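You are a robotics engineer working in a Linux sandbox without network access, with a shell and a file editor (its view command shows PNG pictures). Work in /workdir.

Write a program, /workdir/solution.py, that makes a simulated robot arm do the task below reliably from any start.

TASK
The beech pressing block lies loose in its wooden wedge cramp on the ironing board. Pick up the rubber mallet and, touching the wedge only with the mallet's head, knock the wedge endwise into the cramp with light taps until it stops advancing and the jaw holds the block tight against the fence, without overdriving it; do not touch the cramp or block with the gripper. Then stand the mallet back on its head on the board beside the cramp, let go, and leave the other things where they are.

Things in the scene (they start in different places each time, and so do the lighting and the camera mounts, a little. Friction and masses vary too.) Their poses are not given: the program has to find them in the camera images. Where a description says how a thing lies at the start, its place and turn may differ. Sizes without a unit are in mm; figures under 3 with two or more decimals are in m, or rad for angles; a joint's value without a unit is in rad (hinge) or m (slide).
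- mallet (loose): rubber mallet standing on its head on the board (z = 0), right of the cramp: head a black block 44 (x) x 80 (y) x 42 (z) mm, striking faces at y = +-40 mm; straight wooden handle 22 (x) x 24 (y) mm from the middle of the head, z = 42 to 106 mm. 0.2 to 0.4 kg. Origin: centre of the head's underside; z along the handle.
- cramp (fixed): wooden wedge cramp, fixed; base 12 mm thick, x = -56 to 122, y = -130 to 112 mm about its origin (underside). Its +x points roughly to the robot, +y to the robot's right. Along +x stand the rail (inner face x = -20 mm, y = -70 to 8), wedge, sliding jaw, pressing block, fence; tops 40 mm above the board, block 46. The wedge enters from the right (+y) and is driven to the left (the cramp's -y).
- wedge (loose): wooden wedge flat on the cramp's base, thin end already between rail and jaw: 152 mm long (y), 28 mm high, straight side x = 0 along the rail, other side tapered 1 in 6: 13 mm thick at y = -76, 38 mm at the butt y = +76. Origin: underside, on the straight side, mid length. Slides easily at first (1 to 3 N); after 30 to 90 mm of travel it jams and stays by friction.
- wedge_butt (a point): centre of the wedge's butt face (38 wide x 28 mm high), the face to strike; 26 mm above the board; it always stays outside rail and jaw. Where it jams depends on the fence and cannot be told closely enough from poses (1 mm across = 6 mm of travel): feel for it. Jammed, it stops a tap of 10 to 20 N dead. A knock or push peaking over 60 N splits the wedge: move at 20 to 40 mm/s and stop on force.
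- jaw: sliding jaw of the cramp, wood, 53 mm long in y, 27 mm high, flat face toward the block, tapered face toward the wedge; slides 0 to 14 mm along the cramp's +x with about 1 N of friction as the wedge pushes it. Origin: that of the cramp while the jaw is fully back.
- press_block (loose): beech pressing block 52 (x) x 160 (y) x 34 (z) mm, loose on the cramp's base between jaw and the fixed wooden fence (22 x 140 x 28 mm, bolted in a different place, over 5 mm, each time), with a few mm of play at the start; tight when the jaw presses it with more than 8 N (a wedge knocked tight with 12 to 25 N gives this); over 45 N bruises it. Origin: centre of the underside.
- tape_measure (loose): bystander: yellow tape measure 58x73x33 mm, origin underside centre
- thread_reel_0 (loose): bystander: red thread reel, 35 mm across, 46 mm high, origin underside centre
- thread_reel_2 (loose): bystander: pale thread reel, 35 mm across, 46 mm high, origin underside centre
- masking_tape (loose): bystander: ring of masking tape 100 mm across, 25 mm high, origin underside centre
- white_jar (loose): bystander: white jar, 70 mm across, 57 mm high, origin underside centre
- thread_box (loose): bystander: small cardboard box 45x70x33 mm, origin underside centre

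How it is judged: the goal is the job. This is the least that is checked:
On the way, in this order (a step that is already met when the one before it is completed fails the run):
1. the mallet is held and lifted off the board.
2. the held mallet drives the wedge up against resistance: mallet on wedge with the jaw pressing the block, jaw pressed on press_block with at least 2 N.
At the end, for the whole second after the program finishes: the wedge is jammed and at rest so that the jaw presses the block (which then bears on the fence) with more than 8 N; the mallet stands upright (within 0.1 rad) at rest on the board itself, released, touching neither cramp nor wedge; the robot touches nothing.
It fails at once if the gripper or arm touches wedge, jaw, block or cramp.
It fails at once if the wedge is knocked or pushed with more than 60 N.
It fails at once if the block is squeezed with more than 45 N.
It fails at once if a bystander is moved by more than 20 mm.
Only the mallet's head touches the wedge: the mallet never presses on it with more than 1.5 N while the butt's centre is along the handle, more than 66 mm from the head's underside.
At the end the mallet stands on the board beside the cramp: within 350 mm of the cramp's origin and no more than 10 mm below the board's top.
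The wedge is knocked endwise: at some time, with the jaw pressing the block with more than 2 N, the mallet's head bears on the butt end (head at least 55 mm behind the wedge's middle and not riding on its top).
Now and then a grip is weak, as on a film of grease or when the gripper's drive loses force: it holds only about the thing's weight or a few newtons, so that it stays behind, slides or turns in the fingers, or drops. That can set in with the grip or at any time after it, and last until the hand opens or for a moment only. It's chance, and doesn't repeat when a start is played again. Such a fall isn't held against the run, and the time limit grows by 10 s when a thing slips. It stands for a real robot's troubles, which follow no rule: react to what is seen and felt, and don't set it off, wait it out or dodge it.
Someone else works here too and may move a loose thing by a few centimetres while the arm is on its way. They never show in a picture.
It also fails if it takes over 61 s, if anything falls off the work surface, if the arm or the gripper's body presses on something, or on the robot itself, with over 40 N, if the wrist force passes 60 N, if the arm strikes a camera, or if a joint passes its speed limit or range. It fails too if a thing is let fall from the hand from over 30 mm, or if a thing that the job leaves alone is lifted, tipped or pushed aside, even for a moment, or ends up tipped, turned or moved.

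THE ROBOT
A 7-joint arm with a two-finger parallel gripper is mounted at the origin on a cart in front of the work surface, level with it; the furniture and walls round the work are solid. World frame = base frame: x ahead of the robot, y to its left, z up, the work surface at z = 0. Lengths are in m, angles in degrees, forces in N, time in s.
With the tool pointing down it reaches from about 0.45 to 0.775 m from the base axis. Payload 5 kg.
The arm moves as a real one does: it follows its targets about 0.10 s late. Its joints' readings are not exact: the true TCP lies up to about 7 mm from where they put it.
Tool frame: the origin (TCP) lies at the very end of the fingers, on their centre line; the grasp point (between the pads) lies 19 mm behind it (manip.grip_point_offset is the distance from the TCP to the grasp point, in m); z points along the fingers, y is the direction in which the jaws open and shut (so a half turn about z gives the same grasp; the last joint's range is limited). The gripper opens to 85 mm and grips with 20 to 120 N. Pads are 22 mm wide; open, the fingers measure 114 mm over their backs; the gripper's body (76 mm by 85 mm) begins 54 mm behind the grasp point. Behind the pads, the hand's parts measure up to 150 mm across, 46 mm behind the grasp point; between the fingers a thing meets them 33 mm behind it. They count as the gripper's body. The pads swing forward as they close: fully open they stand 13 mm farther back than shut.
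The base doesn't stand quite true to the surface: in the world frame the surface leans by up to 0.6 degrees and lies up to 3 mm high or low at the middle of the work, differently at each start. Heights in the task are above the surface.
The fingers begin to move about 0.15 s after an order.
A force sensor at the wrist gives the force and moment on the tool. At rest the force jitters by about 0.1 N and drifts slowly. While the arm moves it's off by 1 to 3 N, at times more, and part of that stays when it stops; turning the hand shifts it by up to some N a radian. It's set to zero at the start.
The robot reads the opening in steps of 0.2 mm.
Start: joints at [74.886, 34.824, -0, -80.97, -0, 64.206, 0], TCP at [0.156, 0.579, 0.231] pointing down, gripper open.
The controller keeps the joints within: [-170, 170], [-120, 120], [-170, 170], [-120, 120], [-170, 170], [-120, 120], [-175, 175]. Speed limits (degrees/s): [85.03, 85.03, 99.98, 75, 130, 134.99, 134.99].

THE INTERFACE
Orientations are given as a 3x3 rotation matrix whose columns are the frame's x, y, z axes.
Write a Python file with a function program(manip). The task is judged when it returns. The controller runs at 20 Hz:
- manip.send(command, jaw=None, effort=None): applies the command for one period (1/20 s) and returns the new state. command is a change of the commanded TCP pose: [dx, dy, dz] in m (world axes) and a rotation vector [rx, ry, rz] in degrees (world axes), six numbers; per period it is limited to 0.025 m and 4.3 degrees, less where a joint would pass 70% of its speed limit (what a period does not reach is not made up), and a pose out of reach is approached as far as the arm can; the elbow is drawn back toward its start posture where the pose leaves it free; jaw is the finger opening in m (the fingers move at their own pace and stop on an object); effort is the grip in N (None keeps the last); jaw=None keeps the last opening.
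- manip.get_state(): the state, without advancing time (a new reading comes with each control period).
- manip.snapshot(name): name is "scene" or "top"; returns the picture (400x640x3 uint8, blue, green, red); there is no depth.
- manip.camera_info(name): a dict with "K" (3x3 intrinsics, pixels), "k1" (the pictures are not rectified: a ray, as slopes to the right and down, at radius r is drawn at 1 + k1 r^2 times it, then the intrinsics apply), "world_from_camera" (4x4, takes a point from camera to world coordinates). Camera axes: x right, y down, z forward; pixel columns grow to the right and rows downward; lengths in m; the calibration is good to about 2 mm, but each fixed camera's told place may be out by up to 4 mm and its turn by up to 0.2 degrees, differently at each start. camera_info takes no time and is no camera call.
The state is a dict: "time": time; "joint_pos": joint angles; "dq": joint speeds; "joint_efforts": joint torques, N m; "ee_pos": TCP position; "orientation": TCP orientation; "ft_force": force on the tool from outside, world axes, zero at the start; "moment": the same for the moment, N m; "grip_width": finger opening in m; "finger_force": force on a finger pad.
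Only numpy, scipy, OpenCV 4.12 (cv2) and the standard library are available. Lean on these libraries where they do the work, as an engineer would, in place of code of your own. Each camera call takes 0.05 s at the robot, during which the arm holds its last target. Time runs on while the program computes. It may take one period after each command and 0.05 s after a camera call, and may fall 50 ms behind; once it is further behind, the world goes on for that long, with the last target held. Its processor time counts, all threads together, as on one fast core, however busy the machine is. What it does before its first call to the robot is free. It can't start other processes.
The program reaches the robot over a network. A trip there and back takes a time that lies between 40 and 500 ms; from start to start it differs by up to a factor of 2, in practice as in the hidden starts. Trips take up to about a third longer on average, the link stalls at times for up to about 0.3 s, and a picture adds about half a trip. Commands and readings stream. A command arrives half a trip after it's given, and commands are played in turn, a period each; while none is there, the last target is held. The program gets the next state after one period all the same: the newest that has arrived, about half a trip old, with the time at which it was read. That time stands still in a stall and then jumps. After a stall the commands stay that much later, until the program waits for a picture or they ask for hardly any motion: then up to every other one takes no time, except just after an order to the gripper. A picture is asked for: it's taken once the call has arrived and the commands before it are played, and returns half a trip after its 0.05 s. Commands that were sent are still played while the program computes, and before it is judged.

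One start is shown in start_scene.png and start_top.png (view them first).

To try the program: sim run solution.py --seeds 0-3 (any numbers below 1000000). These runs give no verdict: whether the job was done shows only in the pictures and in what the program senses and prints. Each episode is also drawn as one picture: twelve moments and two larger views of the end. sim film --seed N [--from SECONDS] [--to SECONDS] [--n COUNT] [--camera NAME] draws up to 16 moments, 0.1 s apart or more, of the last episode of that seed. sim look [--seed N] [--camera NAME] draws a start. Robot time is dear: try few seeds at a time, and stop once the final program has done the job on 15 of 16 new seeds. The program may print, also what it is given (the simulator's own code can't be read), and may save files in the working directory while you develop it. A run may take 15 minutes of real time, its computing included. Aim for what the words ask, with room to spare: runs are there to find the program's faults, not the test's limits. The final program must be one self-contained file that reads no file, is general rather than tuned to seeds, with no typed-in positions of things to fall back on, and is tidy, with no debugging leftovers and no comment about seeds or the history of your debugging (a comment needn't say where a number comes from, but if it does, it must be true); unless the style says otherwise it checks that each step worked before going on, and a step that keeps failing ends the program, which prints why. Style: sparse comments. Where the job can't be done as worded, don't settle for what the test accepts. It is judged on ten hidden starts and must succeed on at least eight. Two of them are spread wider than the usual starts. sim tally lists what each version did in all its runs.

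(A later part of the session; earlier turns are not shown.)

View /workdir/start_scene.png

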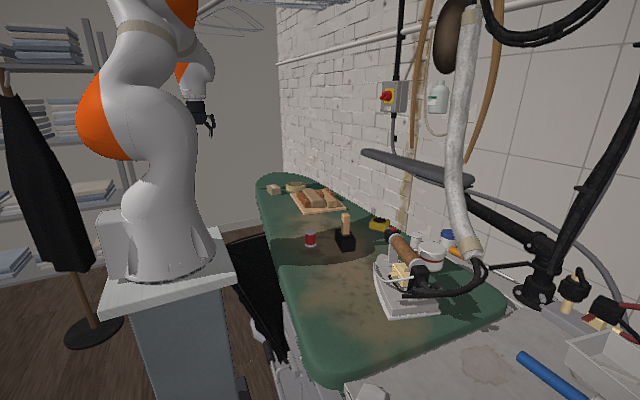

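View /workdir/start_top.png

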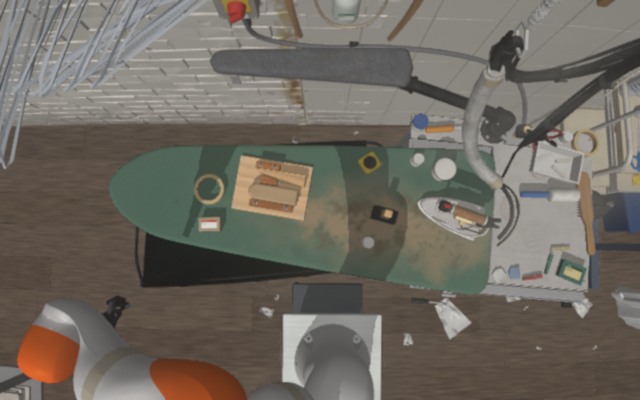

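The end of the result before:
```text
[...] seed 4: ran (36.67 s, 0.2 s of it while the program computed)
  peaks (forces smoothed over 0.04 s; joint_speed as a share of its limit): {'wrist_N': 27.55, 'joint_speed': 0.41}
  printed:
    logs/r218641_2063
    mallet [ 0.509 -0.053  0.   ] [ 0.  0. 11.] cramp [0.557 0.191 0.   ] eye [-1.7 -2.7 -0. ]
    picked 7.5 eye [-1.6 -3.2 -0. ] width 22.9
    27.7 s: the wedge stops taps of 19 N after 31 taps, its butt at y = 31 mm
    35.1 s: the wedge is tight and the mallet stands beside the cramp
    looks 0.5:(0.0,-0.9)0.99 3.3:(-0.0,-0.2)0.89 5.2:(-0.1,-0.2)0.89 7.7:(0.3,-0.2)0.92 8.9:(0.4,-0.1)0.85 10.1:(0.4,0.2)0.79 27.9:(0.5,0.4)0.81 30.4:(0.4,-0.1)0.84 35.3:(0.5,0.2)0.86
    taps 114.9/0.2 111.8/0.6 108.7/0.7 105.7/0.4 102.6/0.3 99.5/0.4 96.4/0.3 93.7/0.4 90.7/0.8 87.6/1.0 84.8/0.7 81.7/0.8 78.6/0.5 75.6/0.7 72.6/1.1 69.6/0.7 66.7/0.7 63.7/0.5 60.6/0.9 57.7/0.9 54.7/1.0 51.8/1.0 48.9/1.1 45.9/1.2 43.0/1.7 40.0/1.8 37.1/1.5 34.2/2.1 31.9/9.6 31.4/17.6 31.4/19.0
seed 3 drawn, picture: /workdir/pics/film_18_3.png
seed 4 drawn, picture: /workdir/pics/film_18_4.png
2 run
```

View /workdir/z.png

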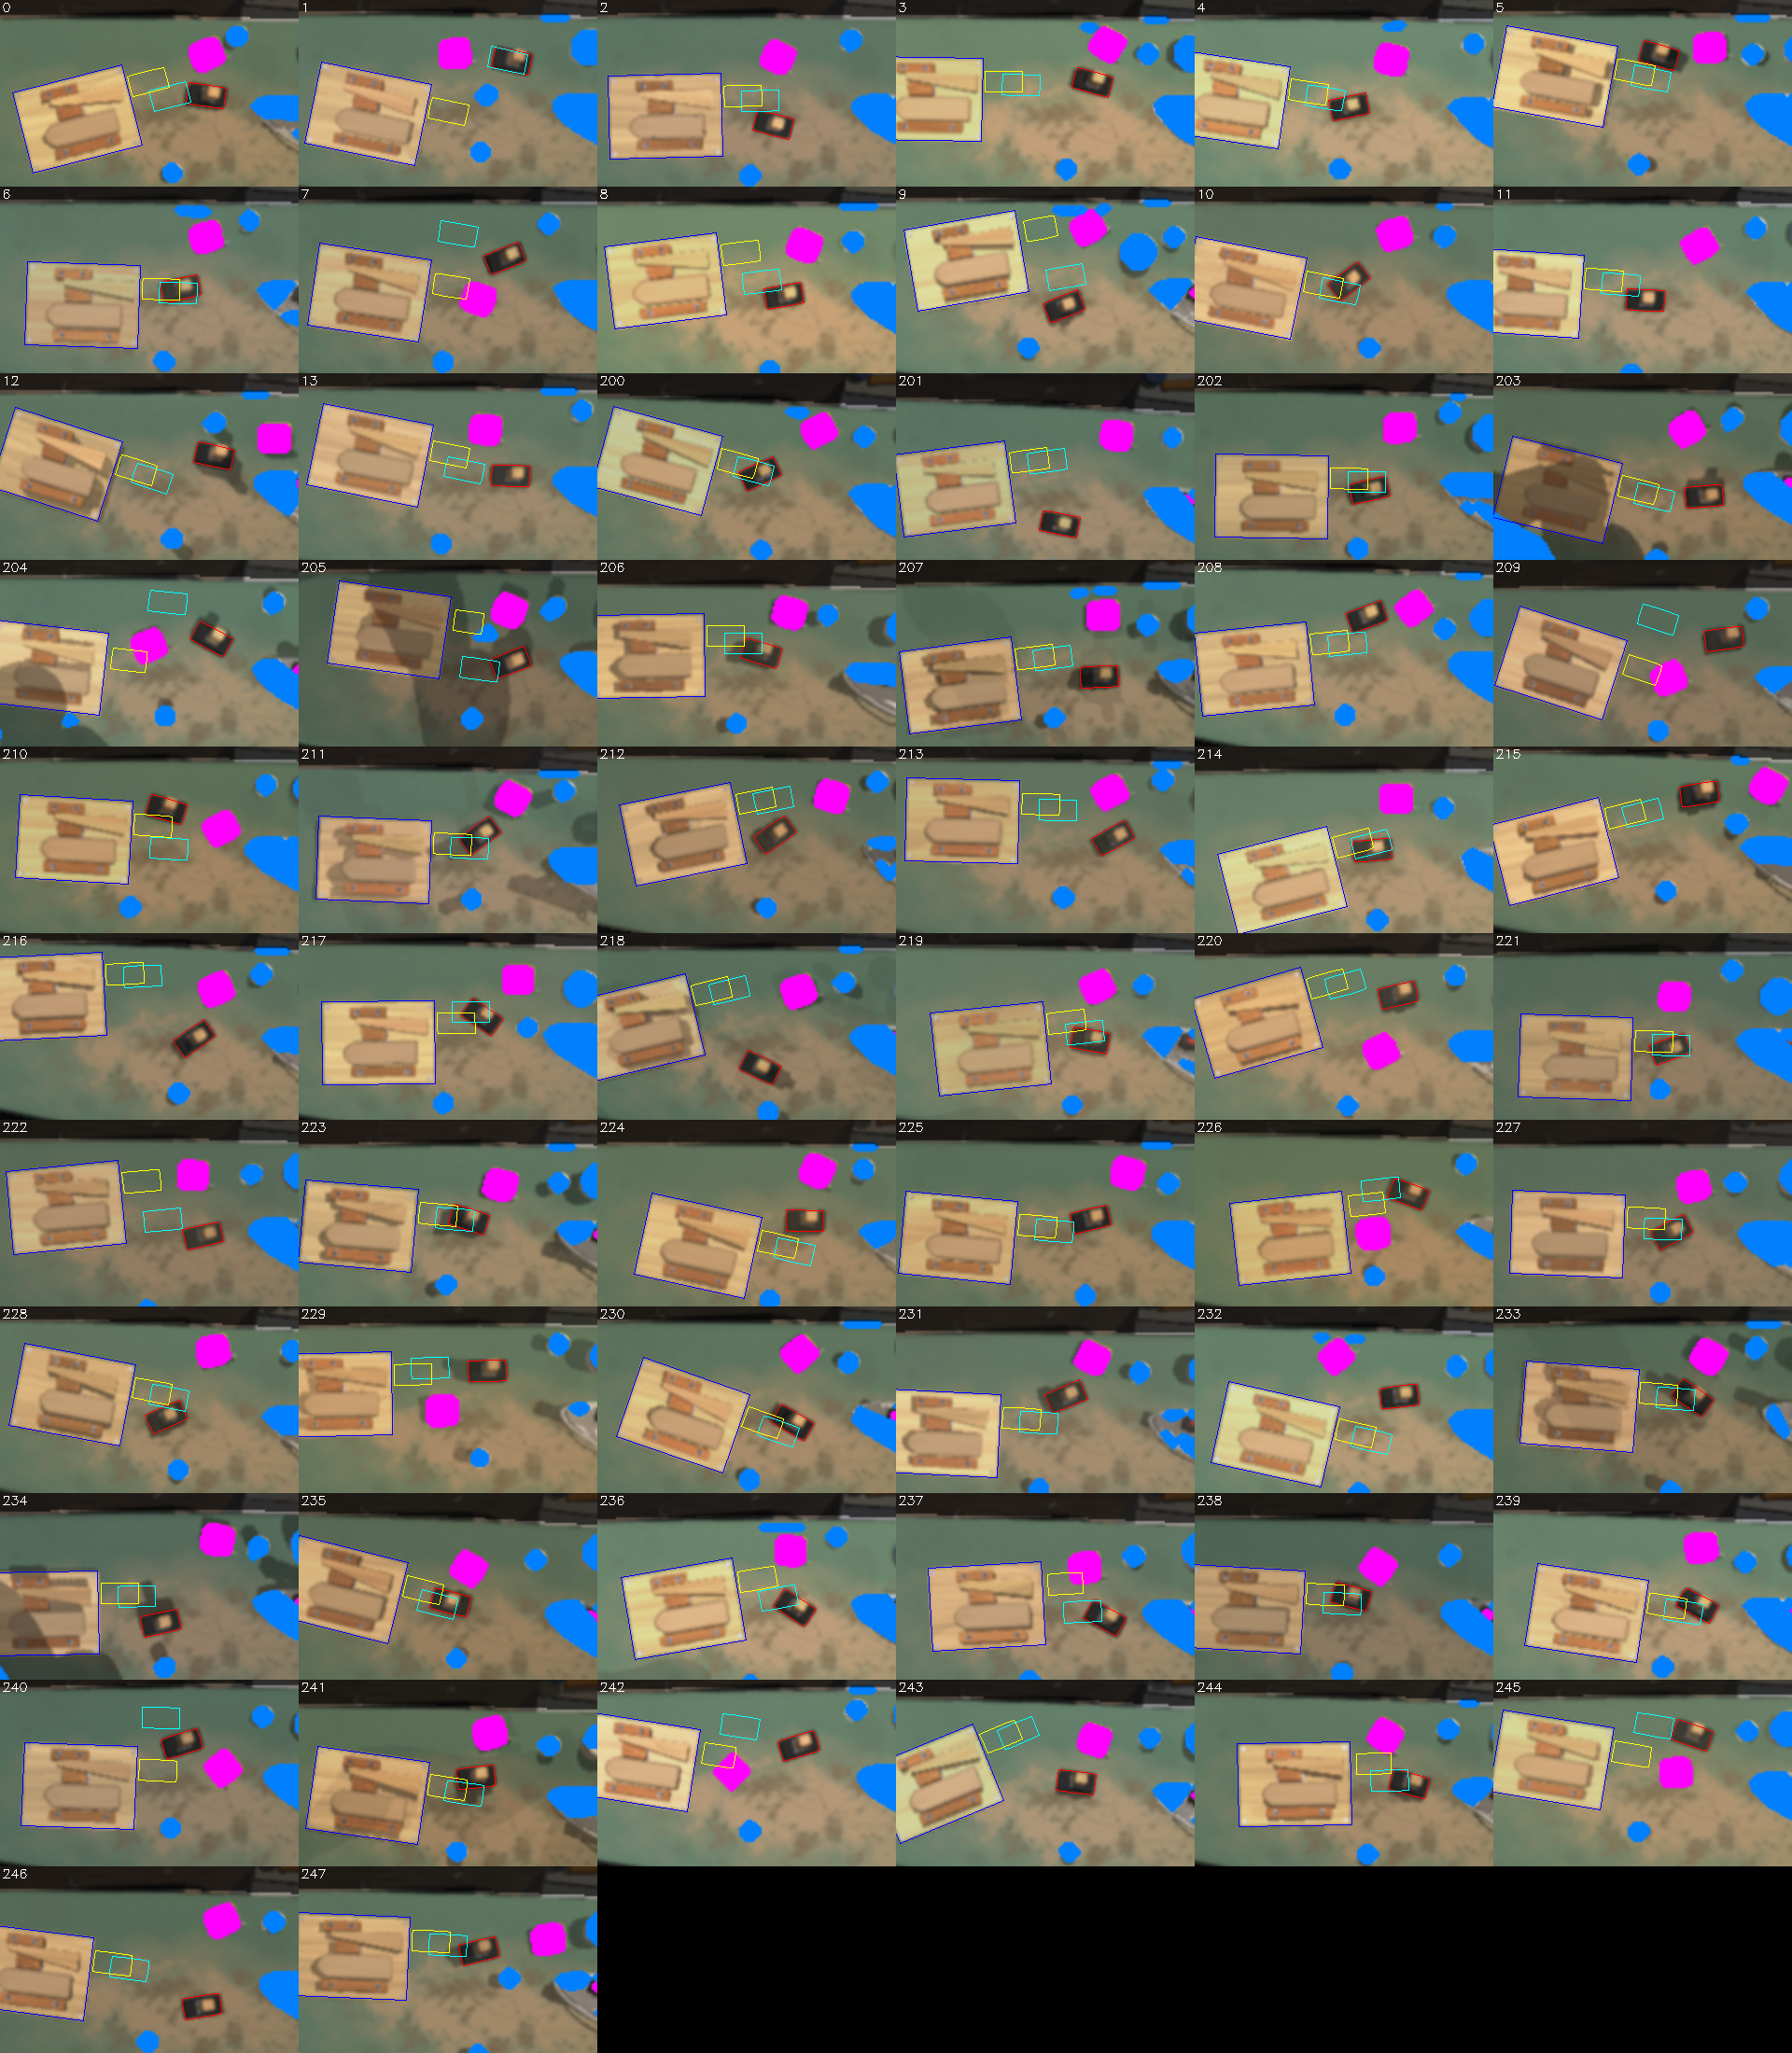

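```bash
cd /workdir; cat > lg.py <<'E'
import pickle,sys,numpy as np,cv2
from scipy.spatial.transform import Rotation
np.set_printoptions(linewidth=200,suppress=True,precision=2)
def load(n):
    f=open(n if n.endswith('pkl') else n+'.pkl','rb');L=[]
    while True:
        try:L.append(pickle.load(f))
        except Exception:return L
if __name__=='__main__':
    L=load(sys.argv[1]); t0,t1=map(float,sys.argv[2:4]); ev=int(sys.argv[4]) if len(sys.argv)>4 else 1
    o,A=[l for l in L if l[0]=='survey'][0][1:3]; p=None;k=0
    for l in L:
        if l[0]=='step':
            s=l[4]; p=(s['ee_pos'] if p is None else p)+l[1][:3];k+=1
            if t0<=s['time']<=t1 and (k%ev==0 or l[2] is not None or l[3]): print('%.2f'%s['time'],(p-o)@A*1000,(s['ee_pos']-o)@A*1000,s['ft_force']@A,s['moment']@A,round(s['grip_width']*1000,1),round(s['finger_force'],1),l[2] if l[2] is not None else '',l[3] or '')
E
python3 lg.py logs/r218641_2063 5.2 7; echo; python3 lg.py logs/r218641_2063 25.3 27.9; echo; python3 lg.py logs/r218641_2063 30.4 34.5 2;  echo; python3 lg.py logs/r218641_2061 8.6 10.2; echo; python3 lg.py logs/r218641_2061 26.5 28
```

View /workdir/pics/film_18_4.png

```text
5.22 [ 10.03 246.4   66.  ] [ 10.03 246.43  66.  ] [ 0.29 -2.66  0.1 ] [-0.08 -0.02 -0.02] 85.5 0.0 0.0 20.0
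5.28 [ 10.03 246.4   66.  ] [ 10.02 246.45  66.  ] [ 0.43 -2.65  0.04] [-0.08 -0.01 -0.02] 85.5 0.0  
5.32 [ 10.03 246.4   66.  ] [ 10.03 246.4   66.  ] [ 0.42 -2.62  0.24] [-0.08 -0.01 -0.03] 85.5 0.0  
5.37 [ 10.03 246.4   66.  ] [ 10.04 246.36  65.99] [ 0.42 -2.67  0.08] [-0.07 -0.01 -0.03] 85.5 0.0  
5.42 [ 10.03 246.4   66.  ] [ 10.03 246.39  65.99] [ 0.38 -2.68 -0.04] [-0.07  0.01 -0.01] 84.8 0.0  
5.47 [ 10.03 246.4   66.  ] [ 10.02 246.4   66.  ] [ 0.2  -2.58 -0.07] [-0.06 -0.01 -0.01] 78.8 0.0  
5.53 [ 10.03 246.4   66.  ] [ 10.03 246.4   65.99] [ 0.37 -2.63  0.1 ] [-0.06 -0.01 -0.02] 72.1 0.0  
5.58 [ 10.03 246.4   66.  ] [ 10.03 246.4   66.  ] [ 0.35 -2.53  0.03] [-0.07 -0.02 -0.02] 65.1 0.0  
5.62 [ 10.03 246.4   66.  ] [ 10.03 246.4   66.  ] [ 0.32 -2.66  0.1 ] [-0.09  0.01 -0.01] 57.8 0.0  
5.67 [ 10.03 246.4   66.  ] [ 10.03 246.4   66.  ] [ 0.35 -2.53  0.16] [-0.08 -0.   -0.03] 50.4 0.0  
5.72 [ 10.03 246.4   66.  ] [ 10.03 246.4   66.  ] [ 0.32 -2.59  0.15] [-0.09  0.   -0.02] 43.9 0.0  
5.77 [ 10.03 246.4   66.  ] [ 10.03 246.41  66.  ] [ 0.36 -2.66  0.1 ] [-0.07 -0.01 -0.01] 36.3 0.0  
5.81 [ 10.03 246.4   66.  ] [ 10.03 246.4   66.  ] [ 0.27 -2.64  0.08] [-0.07 -0.01 -0.02] 29.6 0.0  
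5.86 [ 10.03 246.4   66.  ] [ 10.04 246.35  66.02] [ 0.48 -3.85  1.51] [-0.13 -0.11 -0.03] 23.8 25.8  
5.92 [ 10.03 246.4   66.  ] [ 10.04 246.34  66.03] [ 1.04 -3.54  1.87] [-0.21 -0.13 -0.03] 23.8 25.9  
5.97 [ 10.03 246.4   66.  ] [ 10.03 246.35  66.03] [ 0.92 -3.65  1.85] [-0.2  -0.12 -0.03] 23.8 25.9  
6.03 [ 10.03 246.4   66.  ] [ 10.04 246.34  66.02] [ 1.   -3.57  1.99] [-0.21 -0.14 -0.05] 23.8 25.9  100.0
6.08 [ 10.03 246.4   66.  ] [ 10.03 246.34  66.03] [ 0.91 -3.57  2.03] [-0.2  -0.13 -0.03] 23.8 25.9  100.0
6.12 [ 10.03 246.4   66.  ] [  9.97 246.31  66.16] [ 3.47 -3.74  7.27] [-0.14 -0.53 -0.04] 22.9 97.5  100.0
6.17 [ 10.03 246.4   66.  ] [ 10.   246.31  66.15] [ 2.55 -4.05  8.68] [-0.21 -0.41 -0.03] 22.9 97.6  100.0
6.22 [ 10.03 246.4   66.  ] [  9.99 246.31  66.16] [ 2.5  -4.16  8.89] [-0.21 -0.43 -0.04] 22.9 97.6  100.0
6.48 [ 10.03 246.4   66.  ] [  9.98 246.32  66.17] [ 2.62 -3.99  8.78] [-0.21 -0.43 -0.04] 22.9 97.6  
6.53 [ 10.03 246.4   66.18] [  9.99 246.37  66.16] [ 2.55 -3.09  8.85] [ 0.   -0.42 -0.05] 22.9 97.6  
6.57 [ 10.03 246.4   67.01] [  9.98 246.37  66.17] [ 2.64 -3.17  8.96] [ 0.01 -0.42 -0.05] 22.9 97.6  
6.63 [ 10.03 246.4   69.  ] [ 10.   246.3   66.17] [ 2.42 -3.81  7.87] [-0.22 -0.4  -0.04] 22.9 97.6  
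6.67 [ 10.03 246.4   72.5 ] [ 10.03 246.32  66.22] [ 1.22 -3.34  2.08] [-0.15 -0.18 -0.04] 22.9 97.6  
6.73 [ 10.03 246.4   77.51] [ 10.11 246.38  66.6 ] [ 0.49 -2.85 -3.59] [-0.07 -0.02 -0.02] 22.9 97.9  
6.78 [ 10.03 246.4   83.68] [ 10.18 246.39  67.56] [ 0.53 -2.62 -4.16] [-0.06  0.   -0.03] 22.9 97.9  
6.83 [ 10.03 246.4   90.5 ] [ 10.25 246.4   70.34] [ 0.26 -2.8  -4.33] [-0.07 -0.02 -0.01] 22.9 97.9  
6.88 [ 10.03 246.4   97.5 ] [ 10.25 246.41  74.26] [ 0.24 -2.99 -4.07] [-0.06 -0.03 -0.03] 22.9 97.9  
6.93 [ 10.03 246.4  104.5 ] [ 10.25 246.41  79.48] [-0.22 -3.46 -3.24] [-0.06 -0.02 -0.01] 22.9 97.9  
6.97 [ 10.03 246.4  111.5 ] [ 10.21 246.42  84.6 ] [-0.43 -2.37 -3.12] [-0.06 -0.02 -0.02] 22.9 97.9  

25.32 [-8.12 75.44 88.  ] [-8.04 75.49 87.91] [ 0.12 -1.48 -2.32] [ 0.32 -0.02 -0.  ] 22.9 98.3  
25.38 [-8.12 77.44 88.  ] [-8.03 74.04 87.92] [ 0.09 -2.31 -2.08] [ 0.23 -0.01 -0.01] 22.9 98.3  
25.43 [-8.12 77.44 88.  ] [-8.03 73.71 87.91] [ 0.19 -1.99 -2.14] [ 0.26 -0.01 -0.  ] 22.9 98.3  
25.48 [-8.12 77.44 88.  ] [-8.07 74.11 87.92] [ 0.25 -4.24 -2.81] [-0.17 -0.03 -0.03] 22.9 98.2  
25.53 [-8.12 76.06 88.  ] [-8.03 75.48 87.91] [ 0.16 -2.86 -2.8 ] [-0.11 -0.03 -0.05] 22.9 98.2  
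25.57 [-8.12 74.68 88.  ] [-8.03 76.67 87.9 ] [-0.12 -2.07 -2.78] [-0.03 -0.   -0.02] 22.9 98.2  
25.62 [-8.12 73.3  88.  ] [-8.06 77.3  87.91] [-0.04 -2.84 -2.71] [-0.08 -0.01 -0.02] 22.9 98.2  
25.68 [-8.12 71.92 88.  ] [-8.01 77.06 87.91] [ 0.02 -2.54 -2.65] [-0.05 -0.01 -0.04] 22.9 98.2  
25.73 [-8.12 70.54 88.  ] [-8.04 76.28 87.91] [ 0.18 -2.88 -2.74] [-0.07  0.   -0.03] 22.9 98.2  
25.77 [-8.12 70.54 88.  ] [-8.06 75.01 87.91] [ 0.1  -2.89 -2.4 ] [-0.07 -0.01 -0.02] 22.9 98.2  
25.83 [-8.12 70.54 88.  ] [-8.04 73.43 87.91] [-0.03 -0.89 -2.08] [ 0.37 -0.01 -0.01] 22.9 98.2  
25.88 [-8.12 72.54 88.  ] [-8.05 72.14 87.91] [-0.18 -1.47 -1.88] [ 0.29 -0.01 -0.01] 22.9 98.3  
25.92 [-8.12 74.54 88.  ] [-8.04 71.41 87.91] [ 0.   -2.48 -1.83] [ 0.21 -0.02 -0.01] 22.9 98.3  
25.98 [-8.12 74.54 88.  ] [-8.03 70.81 87.91] [ 0.13 -2.   -1.83] [ 0.26 -0.01 -0.02] 22.9 98.3  
25.98 [-8.12 74.54 88.  ] [-8.03 70.79 87.91] [ 0.03 -2.3  -1.75] [ 0.25 -0.01 -0.01] 22.9 98.3  
26.07 [-8.12 74.54 88.  ] [-8.02 72.3  87.9 ] [ 0.2  -3.91 -2.78] [-0.14 -0.01 -0.04] 22.9 98.2  
26.13 [-8.12 73.16 88.  ] [-8.03 73.94 87.9 ] [ 0.2  -2.59 -2.54] [-0.02 -0.01 -0.05] 22.9 98.2  
26.18 [-8.12 71.78 88.  ] [-8.05 74.46 87.91] [-0.13 -2.93 -2.54] [-0.07  0.   -0.02] 22.9 98.2  
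26.23 [-8.12 70.4  88.  ] [-8.04 74.49 87.91] [ 0.01 -2.53 -2.55] [-0.04  0.   -0.03] 22.9 98.2  
26.27 [-8.12 69.02 88.  ] [-8.04 73.94 87.91] [ 0.02 -2.95 -2.8 ] [-0.07 -0.01 -0.05] 22.9 98.2  
26.31 [-8.12 67.64 88.  ] [-8.05 73.3  87.91] [ 0.04 -2.87 -2.87] [-0.09  0.   -0.03] 22.9 98.2  
26.38 [-8.12 67.64 88.  ] [-8.05 71.65 87.92] [ 0.59 -3.18 -2.87] [-0.09 -0.01 -0.03] 22.9 98.2  
26.43 [-8.12 67.64 88.  ] [-8.04 70.31 87.91] [ 0.06 -1.7  -2.18] [ 0.26 -0.01 -0.  ] 22.9 98.3  
26.48 [-8.12 69.64 88.  ] [-8.05 68.84 87.91] [ 0.22 -0.72 -0.34] [0.98 0.08 0.04] 22.9 98.5  
26.52 [-8.12 71.64 88.  ] [-8.05 68.5  87.93] [-0.2   6.62  1.69] [2.38 0.05 0.08] 22.9 98.8  
26.58 [-8.12 71.64 88.  ] [-8.08 68.49 87.94] [-0.16  6.15  1.37] [ 2.32 -0.02  0.1 ] 22.9 98.7  
26.62 [-8.12 71.64 88.  ] [-8.12 68.79 87.93] [-0.01 -0.17 -1.94] [ 0.81 -0.01  0.02] 22.9 98.4  
26.67 [-8.12 70.34 88.  ] [-8.06 69.41 87.9 ] [ 0.14 -4.36 -2.87] [-0.18 -0.02 -0.04] 22.9 98.4  
26.73 [-8.12 69.05 88.  ] [-8.04 71.05 87.9 ] [ 0.14 -2.32 -2.46] [-0.04 -0.01 -0.03] 22.9 98.4  
26.77 [-8.12 67.75 88.  ] [-8.06 71.46 87.91] [-0.07 -2.79 -2.86] [-0.06  0.   -0.03] 22.9 98.4  
26.82 [-8.12 66.45 88.  ] [-8.01 71.36 87.92] [ 0.15 -2.71 -2.61] [-0.06 -0.02 -0.03] 22.9 98.4  
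26.88 [-8.12 66.45 88.  ] [-8.04 70.55 87.91] [ 0.31 -3.26 -2.32] [-0.07 -0.01 -0.02] 22.9 98.4  
26.93 [-8.12 66.45 88.  ] [-8.05 69.17 87.91] [ 0.27 -3.26 -2.51] [-0.1  -0.01 -0.03] 22.9 98.4  
26.96 [-8.12 68.45 88.  ] [-8.05 68.58 87.92] [-0.19  4.91  1.9 ] [2.2  0.15 0.06] 22.9 99.0  
27.02 [-8.12 70.45 88.  ] [-8.1  68.05 87.95] [-0.1  14.08  5.31] [4.26 0.06 0.13] 22.9 99.6  
27.08 [-8.12 70.45 88.  ] [-8.11 67.99 87.95] [-0.1  14.57  5.53] [4.44 0.01 0.13] 22.9 99.6  
27.12 [-8.12 70.45 88.  ] [-8.17 68.28 87.94] [-0.08  7.31  0.59] [2.77 0.04 0.08] 22.9 99.2  
27.18 [-8.12 70.45 88.  ] [-8.07 68.92 87.88] [ 0.3  -4.32 -2.88] [-0.17 -0.01 -0.05] 22.9 98.9  
27.23 [-8.12 69.08 88.  ] [-8.05 69.82 87.9 ] [ 0.2  -2.75 -2.53] [-0.06 -0.01 -0.03] 22.9 98.9  
27.27 [-8.12 67.71 88.  ] [-8.06 70.34 87.9 ] [ 0.04 -2.92 -2.41] [-0.07 -0.01 -0.04] 22.9 98.9  
27.33 [-8.12 66.33 88.  ] [-8.05 70.47 87.92] [-0.   -3.09 -2.54] [-0.08 -0.01 -0.04] 22.9 98.9  
27.38 [-8.12 66.33 88.  ] [-8.01 70.21 87.91] [-0.03 -2.61 -2.65] [-0.04 -0.02 -0.03] 22.9 98.9  
27.43 [-8.12 66.33 88.  ] [-8.05 69.31 87.92] [ 0.08 -3.04 -2.75] [-0.07  0.   -0.02] 22.9 98.9  
27.48 [-8.12 68.33 88.  ] [-8.06 68.28 87.93] [-0.76  9.4   3.17] [3.08 0.14 0.1 ] 22.9 99.5  
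27.53 [-8.12 70.33 88.  ] [-8.11 67.98 87.96] [-0.17 15.18  5.85] [4.56 0.05 0.14] 22.9 100.0  
27.57 [-8.12 70.33 88.  ] [-8.12 67.95 87.96] [-0.06 15.99  6.58] [ 4.7  -0.01  0.17] 22.9 100.1  
27.63 [-8.12 70.33 88.  ] [-8.15 68.32 87.94] [-0.15  6.53 -0.56] [2.48 0.05 0.09] 22.9 99.4  
27.68 [-8.12 70.33 88.  ] [-8.08 68.87 87.87] [ 0.16 -3.29 -3.02] [-0.06  0.03 -0.04] 22.9 99.1  
27.73 [-8.12 70.33 88.  ] [-8.06 69.84 87.9 ] [ 0.03 -2.57 -2.52] [-0.06  0.   -0.02] 22.9 99.2  

30.45 [ -1.12 191.56 136.  ] [ -1.05 191.6  135.91] [-0.06 -3.45 -2.79] [-0.1  -0.01 -0.04] 22.9 99.2  20.0
30.56 [ -1.12 191.56 135.46] [ -1.04 191.58 135.92] [-0.07 -3.37 -2.67] [-0.1   0.01 -0.04] 22.9 99.2  
30.65 [ -1.12 191.56 132.51] [ -1.05 191.57 135.87] [-0.02 -3.51 -2.45] [-0.11  0.   -0.03] 22.9 99.2  
30.76 [ -1.12 191.56 126.49] [ -1.09 191.55 134.9 ] [-0.01 -3.24 -1.84] [-0.1  -0.   -0.03] 22.9 99.2  
30.85 [ -1.12 191.56 119.06] [ -1.11 191.57 132.11] [ 0.28 -3.44 -1.77] [-0.1  -0.01 -0.05] 22.9 99.2  
30.93 [ -1.12 191.56 111.53] [ -1.13 191.57 127.55] [-0.34 -3.28 -2.19] [-0.09  0.01 -0.02] 22.9 99.2  
31.06 [ -1.12 191.56 104.  ] [ -1.08 191.58 118.57] [ 0.05 -3.75 -2.62] [-0.09 -0.   -0.03] 22.9 99.2  
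31.15 [ -1.12 191.56  96.47] [ -1.06 191.58 111.67] [-0.22 -3.71 -2.26] [-0.08 -0.01 -0.03] 22.9 99.2  
31.26 [ -1.12 191.56  88.94] [ -1.06 191.59 103.51] [-0.   -2.94 -2.17] [-0.07  0.   -0.04] 22.9 99.2  
31.36 [ -1.12 191.56  81.51] [ -1.05 191.58  95.98] [ 0.15 -2.98 -2.52] [-0.09 -0.   -0.04] 22.9 99.2  
31.46 [ -1.12 191.56  75.5 ] [ -1.05 191.58  88.46] [ 0.46 -3.33 -2.55] [-0.08  0.   -0.03] 22.9 99.2  
31.54 [ -1.12 191.56  72.54] [ -1.03 191.58  82.34] [-0.23 -3.   -2.38] [-0.09  0.   -0.03] 22.9 99.2  
31.66 [ -1.12 191.56  72.  ] [ -0.97 191.59  75.49] [ 0.82 -3.43 -2.94] [-0.1  -0.   -0.04] 22.9 99.2  
31.76 [ -1.12 191.56  72.  ] [ -0.96 191.6   72.65] [ 0.2  -3.38 -3.09] [-0.1  -0.   -0.04] 22.9 99.2  
31.86 [ -1.12 191.56  71.4 ] [ -0.99 191.6   71.97] [ 0.02 -3.11 -2.72] [-0.09  0.01 -0.02] 22.9 99.2  
31.96 [ -1.12 191.56  70.92] [ -1.04 191.6   71.81] [-0.03 -3.17 -2.47] [-0.1  -0.   -0.04] 22.9 99.2  
32.06 [ -1.12 191.56  70.61] [ -1.04 191.6   71.29] [ 0.19 -3.07 -2.55] [-0.09 -0.01 -0.04] 22.9 99.2  
32.16 [ -1.12 191.56  70.04] [ -1.04 191.59  70.86] [ 0.18 -3.17 -2.82] [-0.09 -0.   -0.03] 22.9 99.2  
32.26 [ -1.12 191.56  69.72] [ -1.04 191.59  70.46] [ 0.17 -3.08 -2.49] [-0.08 -0.01 -0.03] 22.9 99.2  
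32.35 [ -1.12 191.56  69.25] [ -1.04 191.59  70.01] [ 0.02 -3.14 -2.72] [-0.09 -0.01 -0.04] 22.9 99.2  
32.46 [ -1.12 191.56  68.88] [ -1.04 191.59  69.62] [ 0.13 -3.3  -2.77] [-0.09 -0.02 -0.04] 22.9 99.2  
32.55 [ -1.12 191.56  68.51] [ -1.04 191.58  69.22] [ 0.35 -3.16 -2.68] [-0.1  -0.01 -0.03] 22.9 99.2  
32.65 [ -1.12 191.56  67.97] [ -1.04 191.59  68.81] [ 0.26 -3.33 -2.6 ] [-0.1  -0.01 -0.04] 22.9 99.2  
32.75 [ -1.12 191.56  67.65] [ -1.04 191.58  68.43] [ 0.01 -3.28 -2.37] [-0.1  -0.02 -0.03] 22.9 99.2  
32.85 [ -1.12 191.56  67.16] [ -1.03 191.58  67.96] [ 0.25 -3.26 -2.61] [-0.1  -0.02 -0.03] 22.9 99.2  
32.95 [ -1.12 191.56  66.75] [ -1.03 191.59  67.59] [ 0.23 -3.03 -2.57] [-0.1  -0.01 -0.03] 22.9 99.2  
33.05 [ -1.12 191.56  66.38] [ -1.04 191.58  67.15] [ 0.08 -3.04 -2.5 ] [-0.1  -0.01 -0.03] 22.9 99.2  
33.16 [ -1.12 191.56  65.9 ] [ -1.03 191.58  66.7 ] [ 0.   -3.38 -2.6 ] [-0.1  -0.01 -0.04] 22.9 99.2  
33.26 [ -1.12 191.56  65.51] [ -1.03 191.59  66.3 ] [ 0.17 -3.09 -2.36] [-0.11 -0.01 -0.03] 22.9 99.2  
33.35 [ -1.12 191.56  66.13] [ -1.1  191.58  66.07] [ 3.44 -2.66 14.27] [ 0.09 -0.75 -0.02] 22.9 100.8  
33.41 [ -1.12 191.56  66.13] [ -1.15 191.58  66.03] [ 6.01 -2.21 23.32] [ 0.15 -1.24 -0.03] 22.9 101.9 0.085 
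33.44 [ -1.12 191.56  66.13] [ -1.17 191.57  66.  ] [ 7.29 -2.03 28.52] [ 0.19 -1.52 -0.02] 22.9 102.6  
33.54 [ -1.12 191.56  66.13] [ -1.09 191.59  66.13] [ 2.5  -2.83  4.23] [ 0.02 -0.53 -0.03] 22.9 100.6  
33.66 [ -1.12 191.56  66.13] [ -1.07 191.58  66.12] [-0.11 -3.34  0.39] [-0.07  0.02 -0.03] 26.3 0.0  
33.75 [ -1.12 191.56  66.13] [ -1.12 191.57  66.12] [ 0.17 -3.14  0.13] [-0.1  -0.   -0.02] 39.7 0.0  
33.84 [ -1.12 191.56  66.13] [ -1.13 191.58  66.12] [ 0.01 -3.21 -0.02] [-0.1   0.   -0.02] 53.4 0.0  
33.84 [ -1.12 191.56  66.13] [ -1.13 191.58  66.12] [ 0.01 -3.21 -0.02] [-0.1   0.   -0.02] 53.4 0.0  
33.84 [ -1.12 191.56  66.13] [ -1.13 191.58  66.12] [ 0.01 -3.21 -0.02] [-0.1   0.   -0.02] 53.4 0.0  
34.15 [ -1.12 191.56  66.38] [ -1.12 191.57  66.12] [ 0.04 -3.17 -0.05] [-0.1   0.01 -0.05] 85.0 0.0  
34.25 [ -1.12 191.56  70.36] [ -1.13 191.57  66.13] [ 0.19 -3.19  0.09] [-0.09  0.   -0.03] 85.0 0.0  
34.36 [ -1.12 191.56  82.38] [ -1.11 191.57  66.24] [ 0.03 -3.25 -0.52] [-0.1   0.02 -0.03] 85.0 0.0  
34.46 [ -1.12 191.56 100.73] [ -1.01 191.59  68.4 ] [ 0.04 -3.13 -2.12] [-0.1   0.01 -0.04] 85.0 0.0  

8.62 [ 71.66 201.96  66.  ] [ 71.66 201.97  66.  ] [-0.02  1.45 -0.25] [ 0.01  0.01 -0.01] 85.0 0.0 0.0 20.0
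8.67 [ 71.66 201.96  66.  ] [ 71.66 201.97  65.99] [ 0.03  1.58 -0.08] [ 0.02 -0.   -0.01] 85.0 0.0  
8.72 [ 71.66 201.96  66.  ] [ 71.66 201.96  65.99] [ 0.21  1.43 -0.22] [ 0.02  0.   -0.  ] 85.0 0.0  
8.77 [ 71.66 201.96  66.  ] [ 71.66 201.96  66.  ] [-0.01  1.57 -0.2 ] [ 0.02  0.   -0.01] 85.0 0.0  
8.82 [ 71.66 201.96  66.  ] [ 71.65 201.97  66.  ] [ 0.16  1.5  -0.27] [ 0.03 -0.   -0.01] 80.6 0.0  
8.88 [ 71.66 201.96  66.  ] [ 71.65 201.96  66.  ] [ 0.06  1.65 -0.16] [ 0.02  0.02 -0.02] 73.9 0.0  
8.92 [ 71.66 201.96  66.  ] [ 71.66 201.97  66.  ] [ 0.04  1.51 -0.23] [ 0.02  0.   -0.01] 68.1 0.0  
8.97 [ 71.66 201.96  66.  ] [ 71.66 201.97  66.  ] [ 0.16  1.52 -0.09] [ 0.02  0.   -0.02] 59.8 0.0  
9.03 [ 71.66 201.96  66.  ] [ 71.66 201.97  66.  ] [ 0.05  1.53 -0.26] [ 0.03  0.01 -0.02] 52.4 0.0  
9.07 [ 71.66 201.96  66.  ] [ 71.67 201.97  65.99] [ 0.01  1.38 -0.26] [ 0.03  0.01 -0.02] 46.0 0.0  
9.12 [ 71.66 201.96  66.  ] [ 71.51 201.77  66.08] [-2.04 -4.81  7.4 ] [-1.47  0.43 -0.01] 37.0 3.4  
9.18 [ 71.66 201.96  66.  ] [ 71.36 201.62  66.16] [-2.09 -6.29 10.35] [-1.8   0.49 -0.01] 29.1 4.5  
9.22 [ 71.66 201.96  66.  ] [ 71.52 201.8   66.07] [ 1.09  2.2  -3.16] [-1.38  0.25 -0.02] 23.6 30.0  
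9.28 [ 71.66 201.96  66.  ] [ 71.7  201.94  65.97] [ 0.09  1.38 -2.96] [-0.    0.02 -0.02] 23.6 30.2  
9.32 [ 71.66 201.96  66.  ] [ 71.72 201.95  65.95] [ 0.17  1.52 -2.72] [ 0.01  0.01 -0.  ] 23.6 30.2  
9.37 [ 71.66 201.96  66.  ] [ 71.72 201.94  65.94] [ 0.16  1.48 -2.82] [ 0.02  0.02 -0.02] 23.6 30.2  100.0
9.43 [ 71.66 201.96  66.  ] [ 71.72 201.95  65.94] [ 0.16  1.44 -2.66] [ 0.02  0.02 -0.02] 22.9 97.8  100.0
9.47 [ 71.66 201.96  66.  ] [ 71.73 201.95  65.94] [ 0.07  1.58 -2.84] [ 0.03  0.01 -0.01] 22.9 97.9  100.0
9.53 [ 71.66 201.96  66.  ] [ 71.73 201.95  65.94] [ 0.08  1.65 -2.88] [ 0.03  0.03 -0.01] 22.9 97.9  100.0
9.57 [ 71.66 201.96  66.  ] [ 71.73 201.95  65.94] [ 0.08  1.47 -2.8 ] [ 0.02  0.01 -0.01] 22.9 97.9  100.0
9.77 [ 71.66 201.96  66.  ] [ 71.72 201.94  65.94] [-0.    1.52 -2.64] [ 0.03  0.02 -0.02] 22.9 97.9  
9.82 [ 71.66 201.96  66.18] [ 71.72 201.95  65.94] [ 0.1   1.48 -2.85] [ 0.02  0.02 -0.01] 22.9 97.9  
9.88 [ 71.66 201.96  67.01] [ 71.72 201.94  65.95] [ 0.22  1.53 -2.91] [0.02 0.02 0.  ] 22.9 97.9  
9.93 [ 71.66 201.96  69.  ] [ 71.74 201.94  66.02] [-0.07  1.55 -3.11] [ 0.02  0.01 -0.02] 22.9 97.9  
9.97 [ 71.66 201.96  72.5 ] [ 71.75 201.88  66.3 ] [-0.01  1.59 -3.27] [0.   0.02 0.  ] 22.9 97.9  
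10.02 [ 71.66 201.96  77.51] [ 71.78 201.95  67.14] [ 0.06  1.3  -3.84] [ 0.02  0.01 -0.  ] 22.9 97.9  
10.07 [ 71.66 201.96  83.68] [ 71.84 201.93  69.39] [-0.38  0.91 -4.39] [ 0.01  0.01 -0.01] 22.9 97.9  
10.12 [ 71.66 201.96  90.5 ] [ 71.86 201.88  72.83] [ 0.25  1.12 -4.38] [ 0.01  0.03 -0.01] 22.9 97.9  
10.18 [ 71.66 201.96  97.5 ] [ 71.86 201.91  77.65] [ 0.38  1.45 -4.04] [ 0.03  0.01 -0.01] 22.9 97.9  

26.51 [-6.14 79.13 88.  ] [-6.06 83.58 87.92] [-0.12  1.62 -2.84] [ 0.04  0.01 -0.01] 22.9 98.3  
26.55 [-6.14 77.77 88.  ] [-6.05 82.6  87.92] [-0.18  1.37 -2.77] [ 0.01  0.02 -0.01] 22.9 98.3  
26.61 [-6.14 77.77 88.  ] [-6.05 81.03 87.91] [-0.32  1.47 -2.9 ] [ 0.01  0.02 -0.02] 22.9 98.3  
26.65 [-6.14 77.77 88.  ] [-6.06 80.01 87.93] [ 0.05  3.59 -2.16] [ 0.59 -0.02 -0.01] 22.9 98.4  
26.71 [-6.14 79.77 88.  ] [-6.1  78.81 87.98] [ 0.09 12.65  4.06] [ 2.94 -0.17  0.03] 22.9 99.1  
26.76 [-6.14 81.77 88.  ] [-6.11 78.73 88.02] [ 0.58 13.59  2.72] [ 3.13 -0.22  0.06] 22.9 99.0  
26.80 [-6.14 81.77 88.  ] [-6.12 78.92 88.03] [ 0.28 10.17  1.02] [ 2.31 -0.18  0.04] 22.9 98.9  
26.86 [-6.14 81.77 88.  ] [-6.09 79.63 87.96] [-0.14  0.27 -2.9 ] [-0.09  0.01 -0.  ] 22.9 98.6  
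26.90 [-6.14 80.53 88.  ] [-6.07 80.64 87.93] [-0.17  1.92 -3.13] [ 0.06  0.01 -0.  ] 22.9 98.6  
26.96 [-6.14 79.3  88.  ] [-6.06 81.56 87.92] [-0.33  1.74 -2.91] [0.05 0.01 0.  ] 22.9 98.6  
27.01 [-6.14 78.06 88.  ] [-6.05 81.53 87.92] [-0.27  1.8  -2.88] [ 0.07  0.   -0.02] 22.9 98.6  
27.06 [-6.14 76.83 88.  ] [-6.05 80.87 87.92] [-0.44  1.76 -3.01] [ 0.05  0.02 -0.02] 22.9 98.6  
27.11 [-6.14 76.83 88.  ] [-6.05 79.77 87.92] [-0.44  1.49 -3.08] [ 0.02  0.01 -0.  ] 22.9 98.6  
27.16 [-6.14 76.83 88.  ] [-6.09 78.77 87.96] [ 0.46 14.26  4.83] [ 3.17 -0.17  0.05] 22.9 99.4  
27.20 [-6.14 78.83 88.  ] [-6.14 78.47 88.05] [ 1.19 18.98  6.16] [ 4.48 -0.32  0.08] 22.9 99.7  
27.26 [-6.14 80.83 88.  ] [-6.14 78.33 88.1 ] [ 1.21 20.84  6.31] [ 4.94 -0.37  0.1 ] 22.9 99.8  
27.31 [-6.14 80.83 88.  ] [-6.15 78.58 88.09] [ 1.03 15.43  3.43] [ 3.72 -0.3   0.08] 22.9 99.8  
27.36 [-6.14 80.83 88.  ] [-6.11 79.17 88.  ] [-0.12  2.1  -3.93] [ 0.34  0.01 -0.02] 22.9 99.0  
27.39 [-6.14 79.48 88.  ] [-6.08 79.72 87.95] [-0.15  1.08 -2.95] [ 0.02  0.01 -0.01] 22.9 99.1  
27.45 [-6.14 78.13 88.  ] [-6.06 80.58 87.92] [-0.12  1.56 -3.14] [ 0.05  0.02 -0.01] 22.9 99.1  
27.50 [-6.14 76.77 88.  ] [-6.06 80.65 87.92] [-0.16  1.9  -3.24] [ 0.08  0.01 -0.01] 22.9 99.1  
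27.55 [-6.14 76.77 88.  ] [-6.05 80.01 87.92] [-0.02  1.55 -3.49] [ 0.05  0.02 -0.01] 22.9 99.1  
27.60 [-6.14 76.77 88.  ] [-6.05 78.89 87.92] [0.08 9.42 2.69] [ 2.27 -0.06  0.02] 22.9 99.7  
27.66 [-6.14 78.77 88.  ] [-6.13 78.4  88.06] [ 1.23 19.98  6.74] [ 4.72 -0.38  0.1 ] 22.9 100.1  
27.71 [-6.14 80.77 88.  ] [-6.15 78.31 88.1 ] [ 1.28 21.33  6.63] [ 5.04 -0.42  0.11] 22.9 100.2  
27.76 [-6.14 80.77 88.  ] [-6.14 78.56 88.1 ] [ 1.04 16.12  3.7 ] [ 3.82 -0.35  0.09] 22.9 100.2  
27.80 [-6.14 80.77 88.  ] [-6.11 79.03 88.03] [ 0.19  4.72 -2.94] [ 0.99 -0.08  0.01] 22.9 99.3  
27.85 [-6.14 80.77 88.  ] [-6.07 79.84 87.94] [-0.21  1.77 -2.99] [ 0.03  0.01 -0.  ] 22.9 99.3  
27.91 [-6.14 80.77 88.  ] [-6.06 80.59 87.92] [-0.35  1.69 -2.95] [ 0.06  0.02 -0.  ] 22.9 99.3
```

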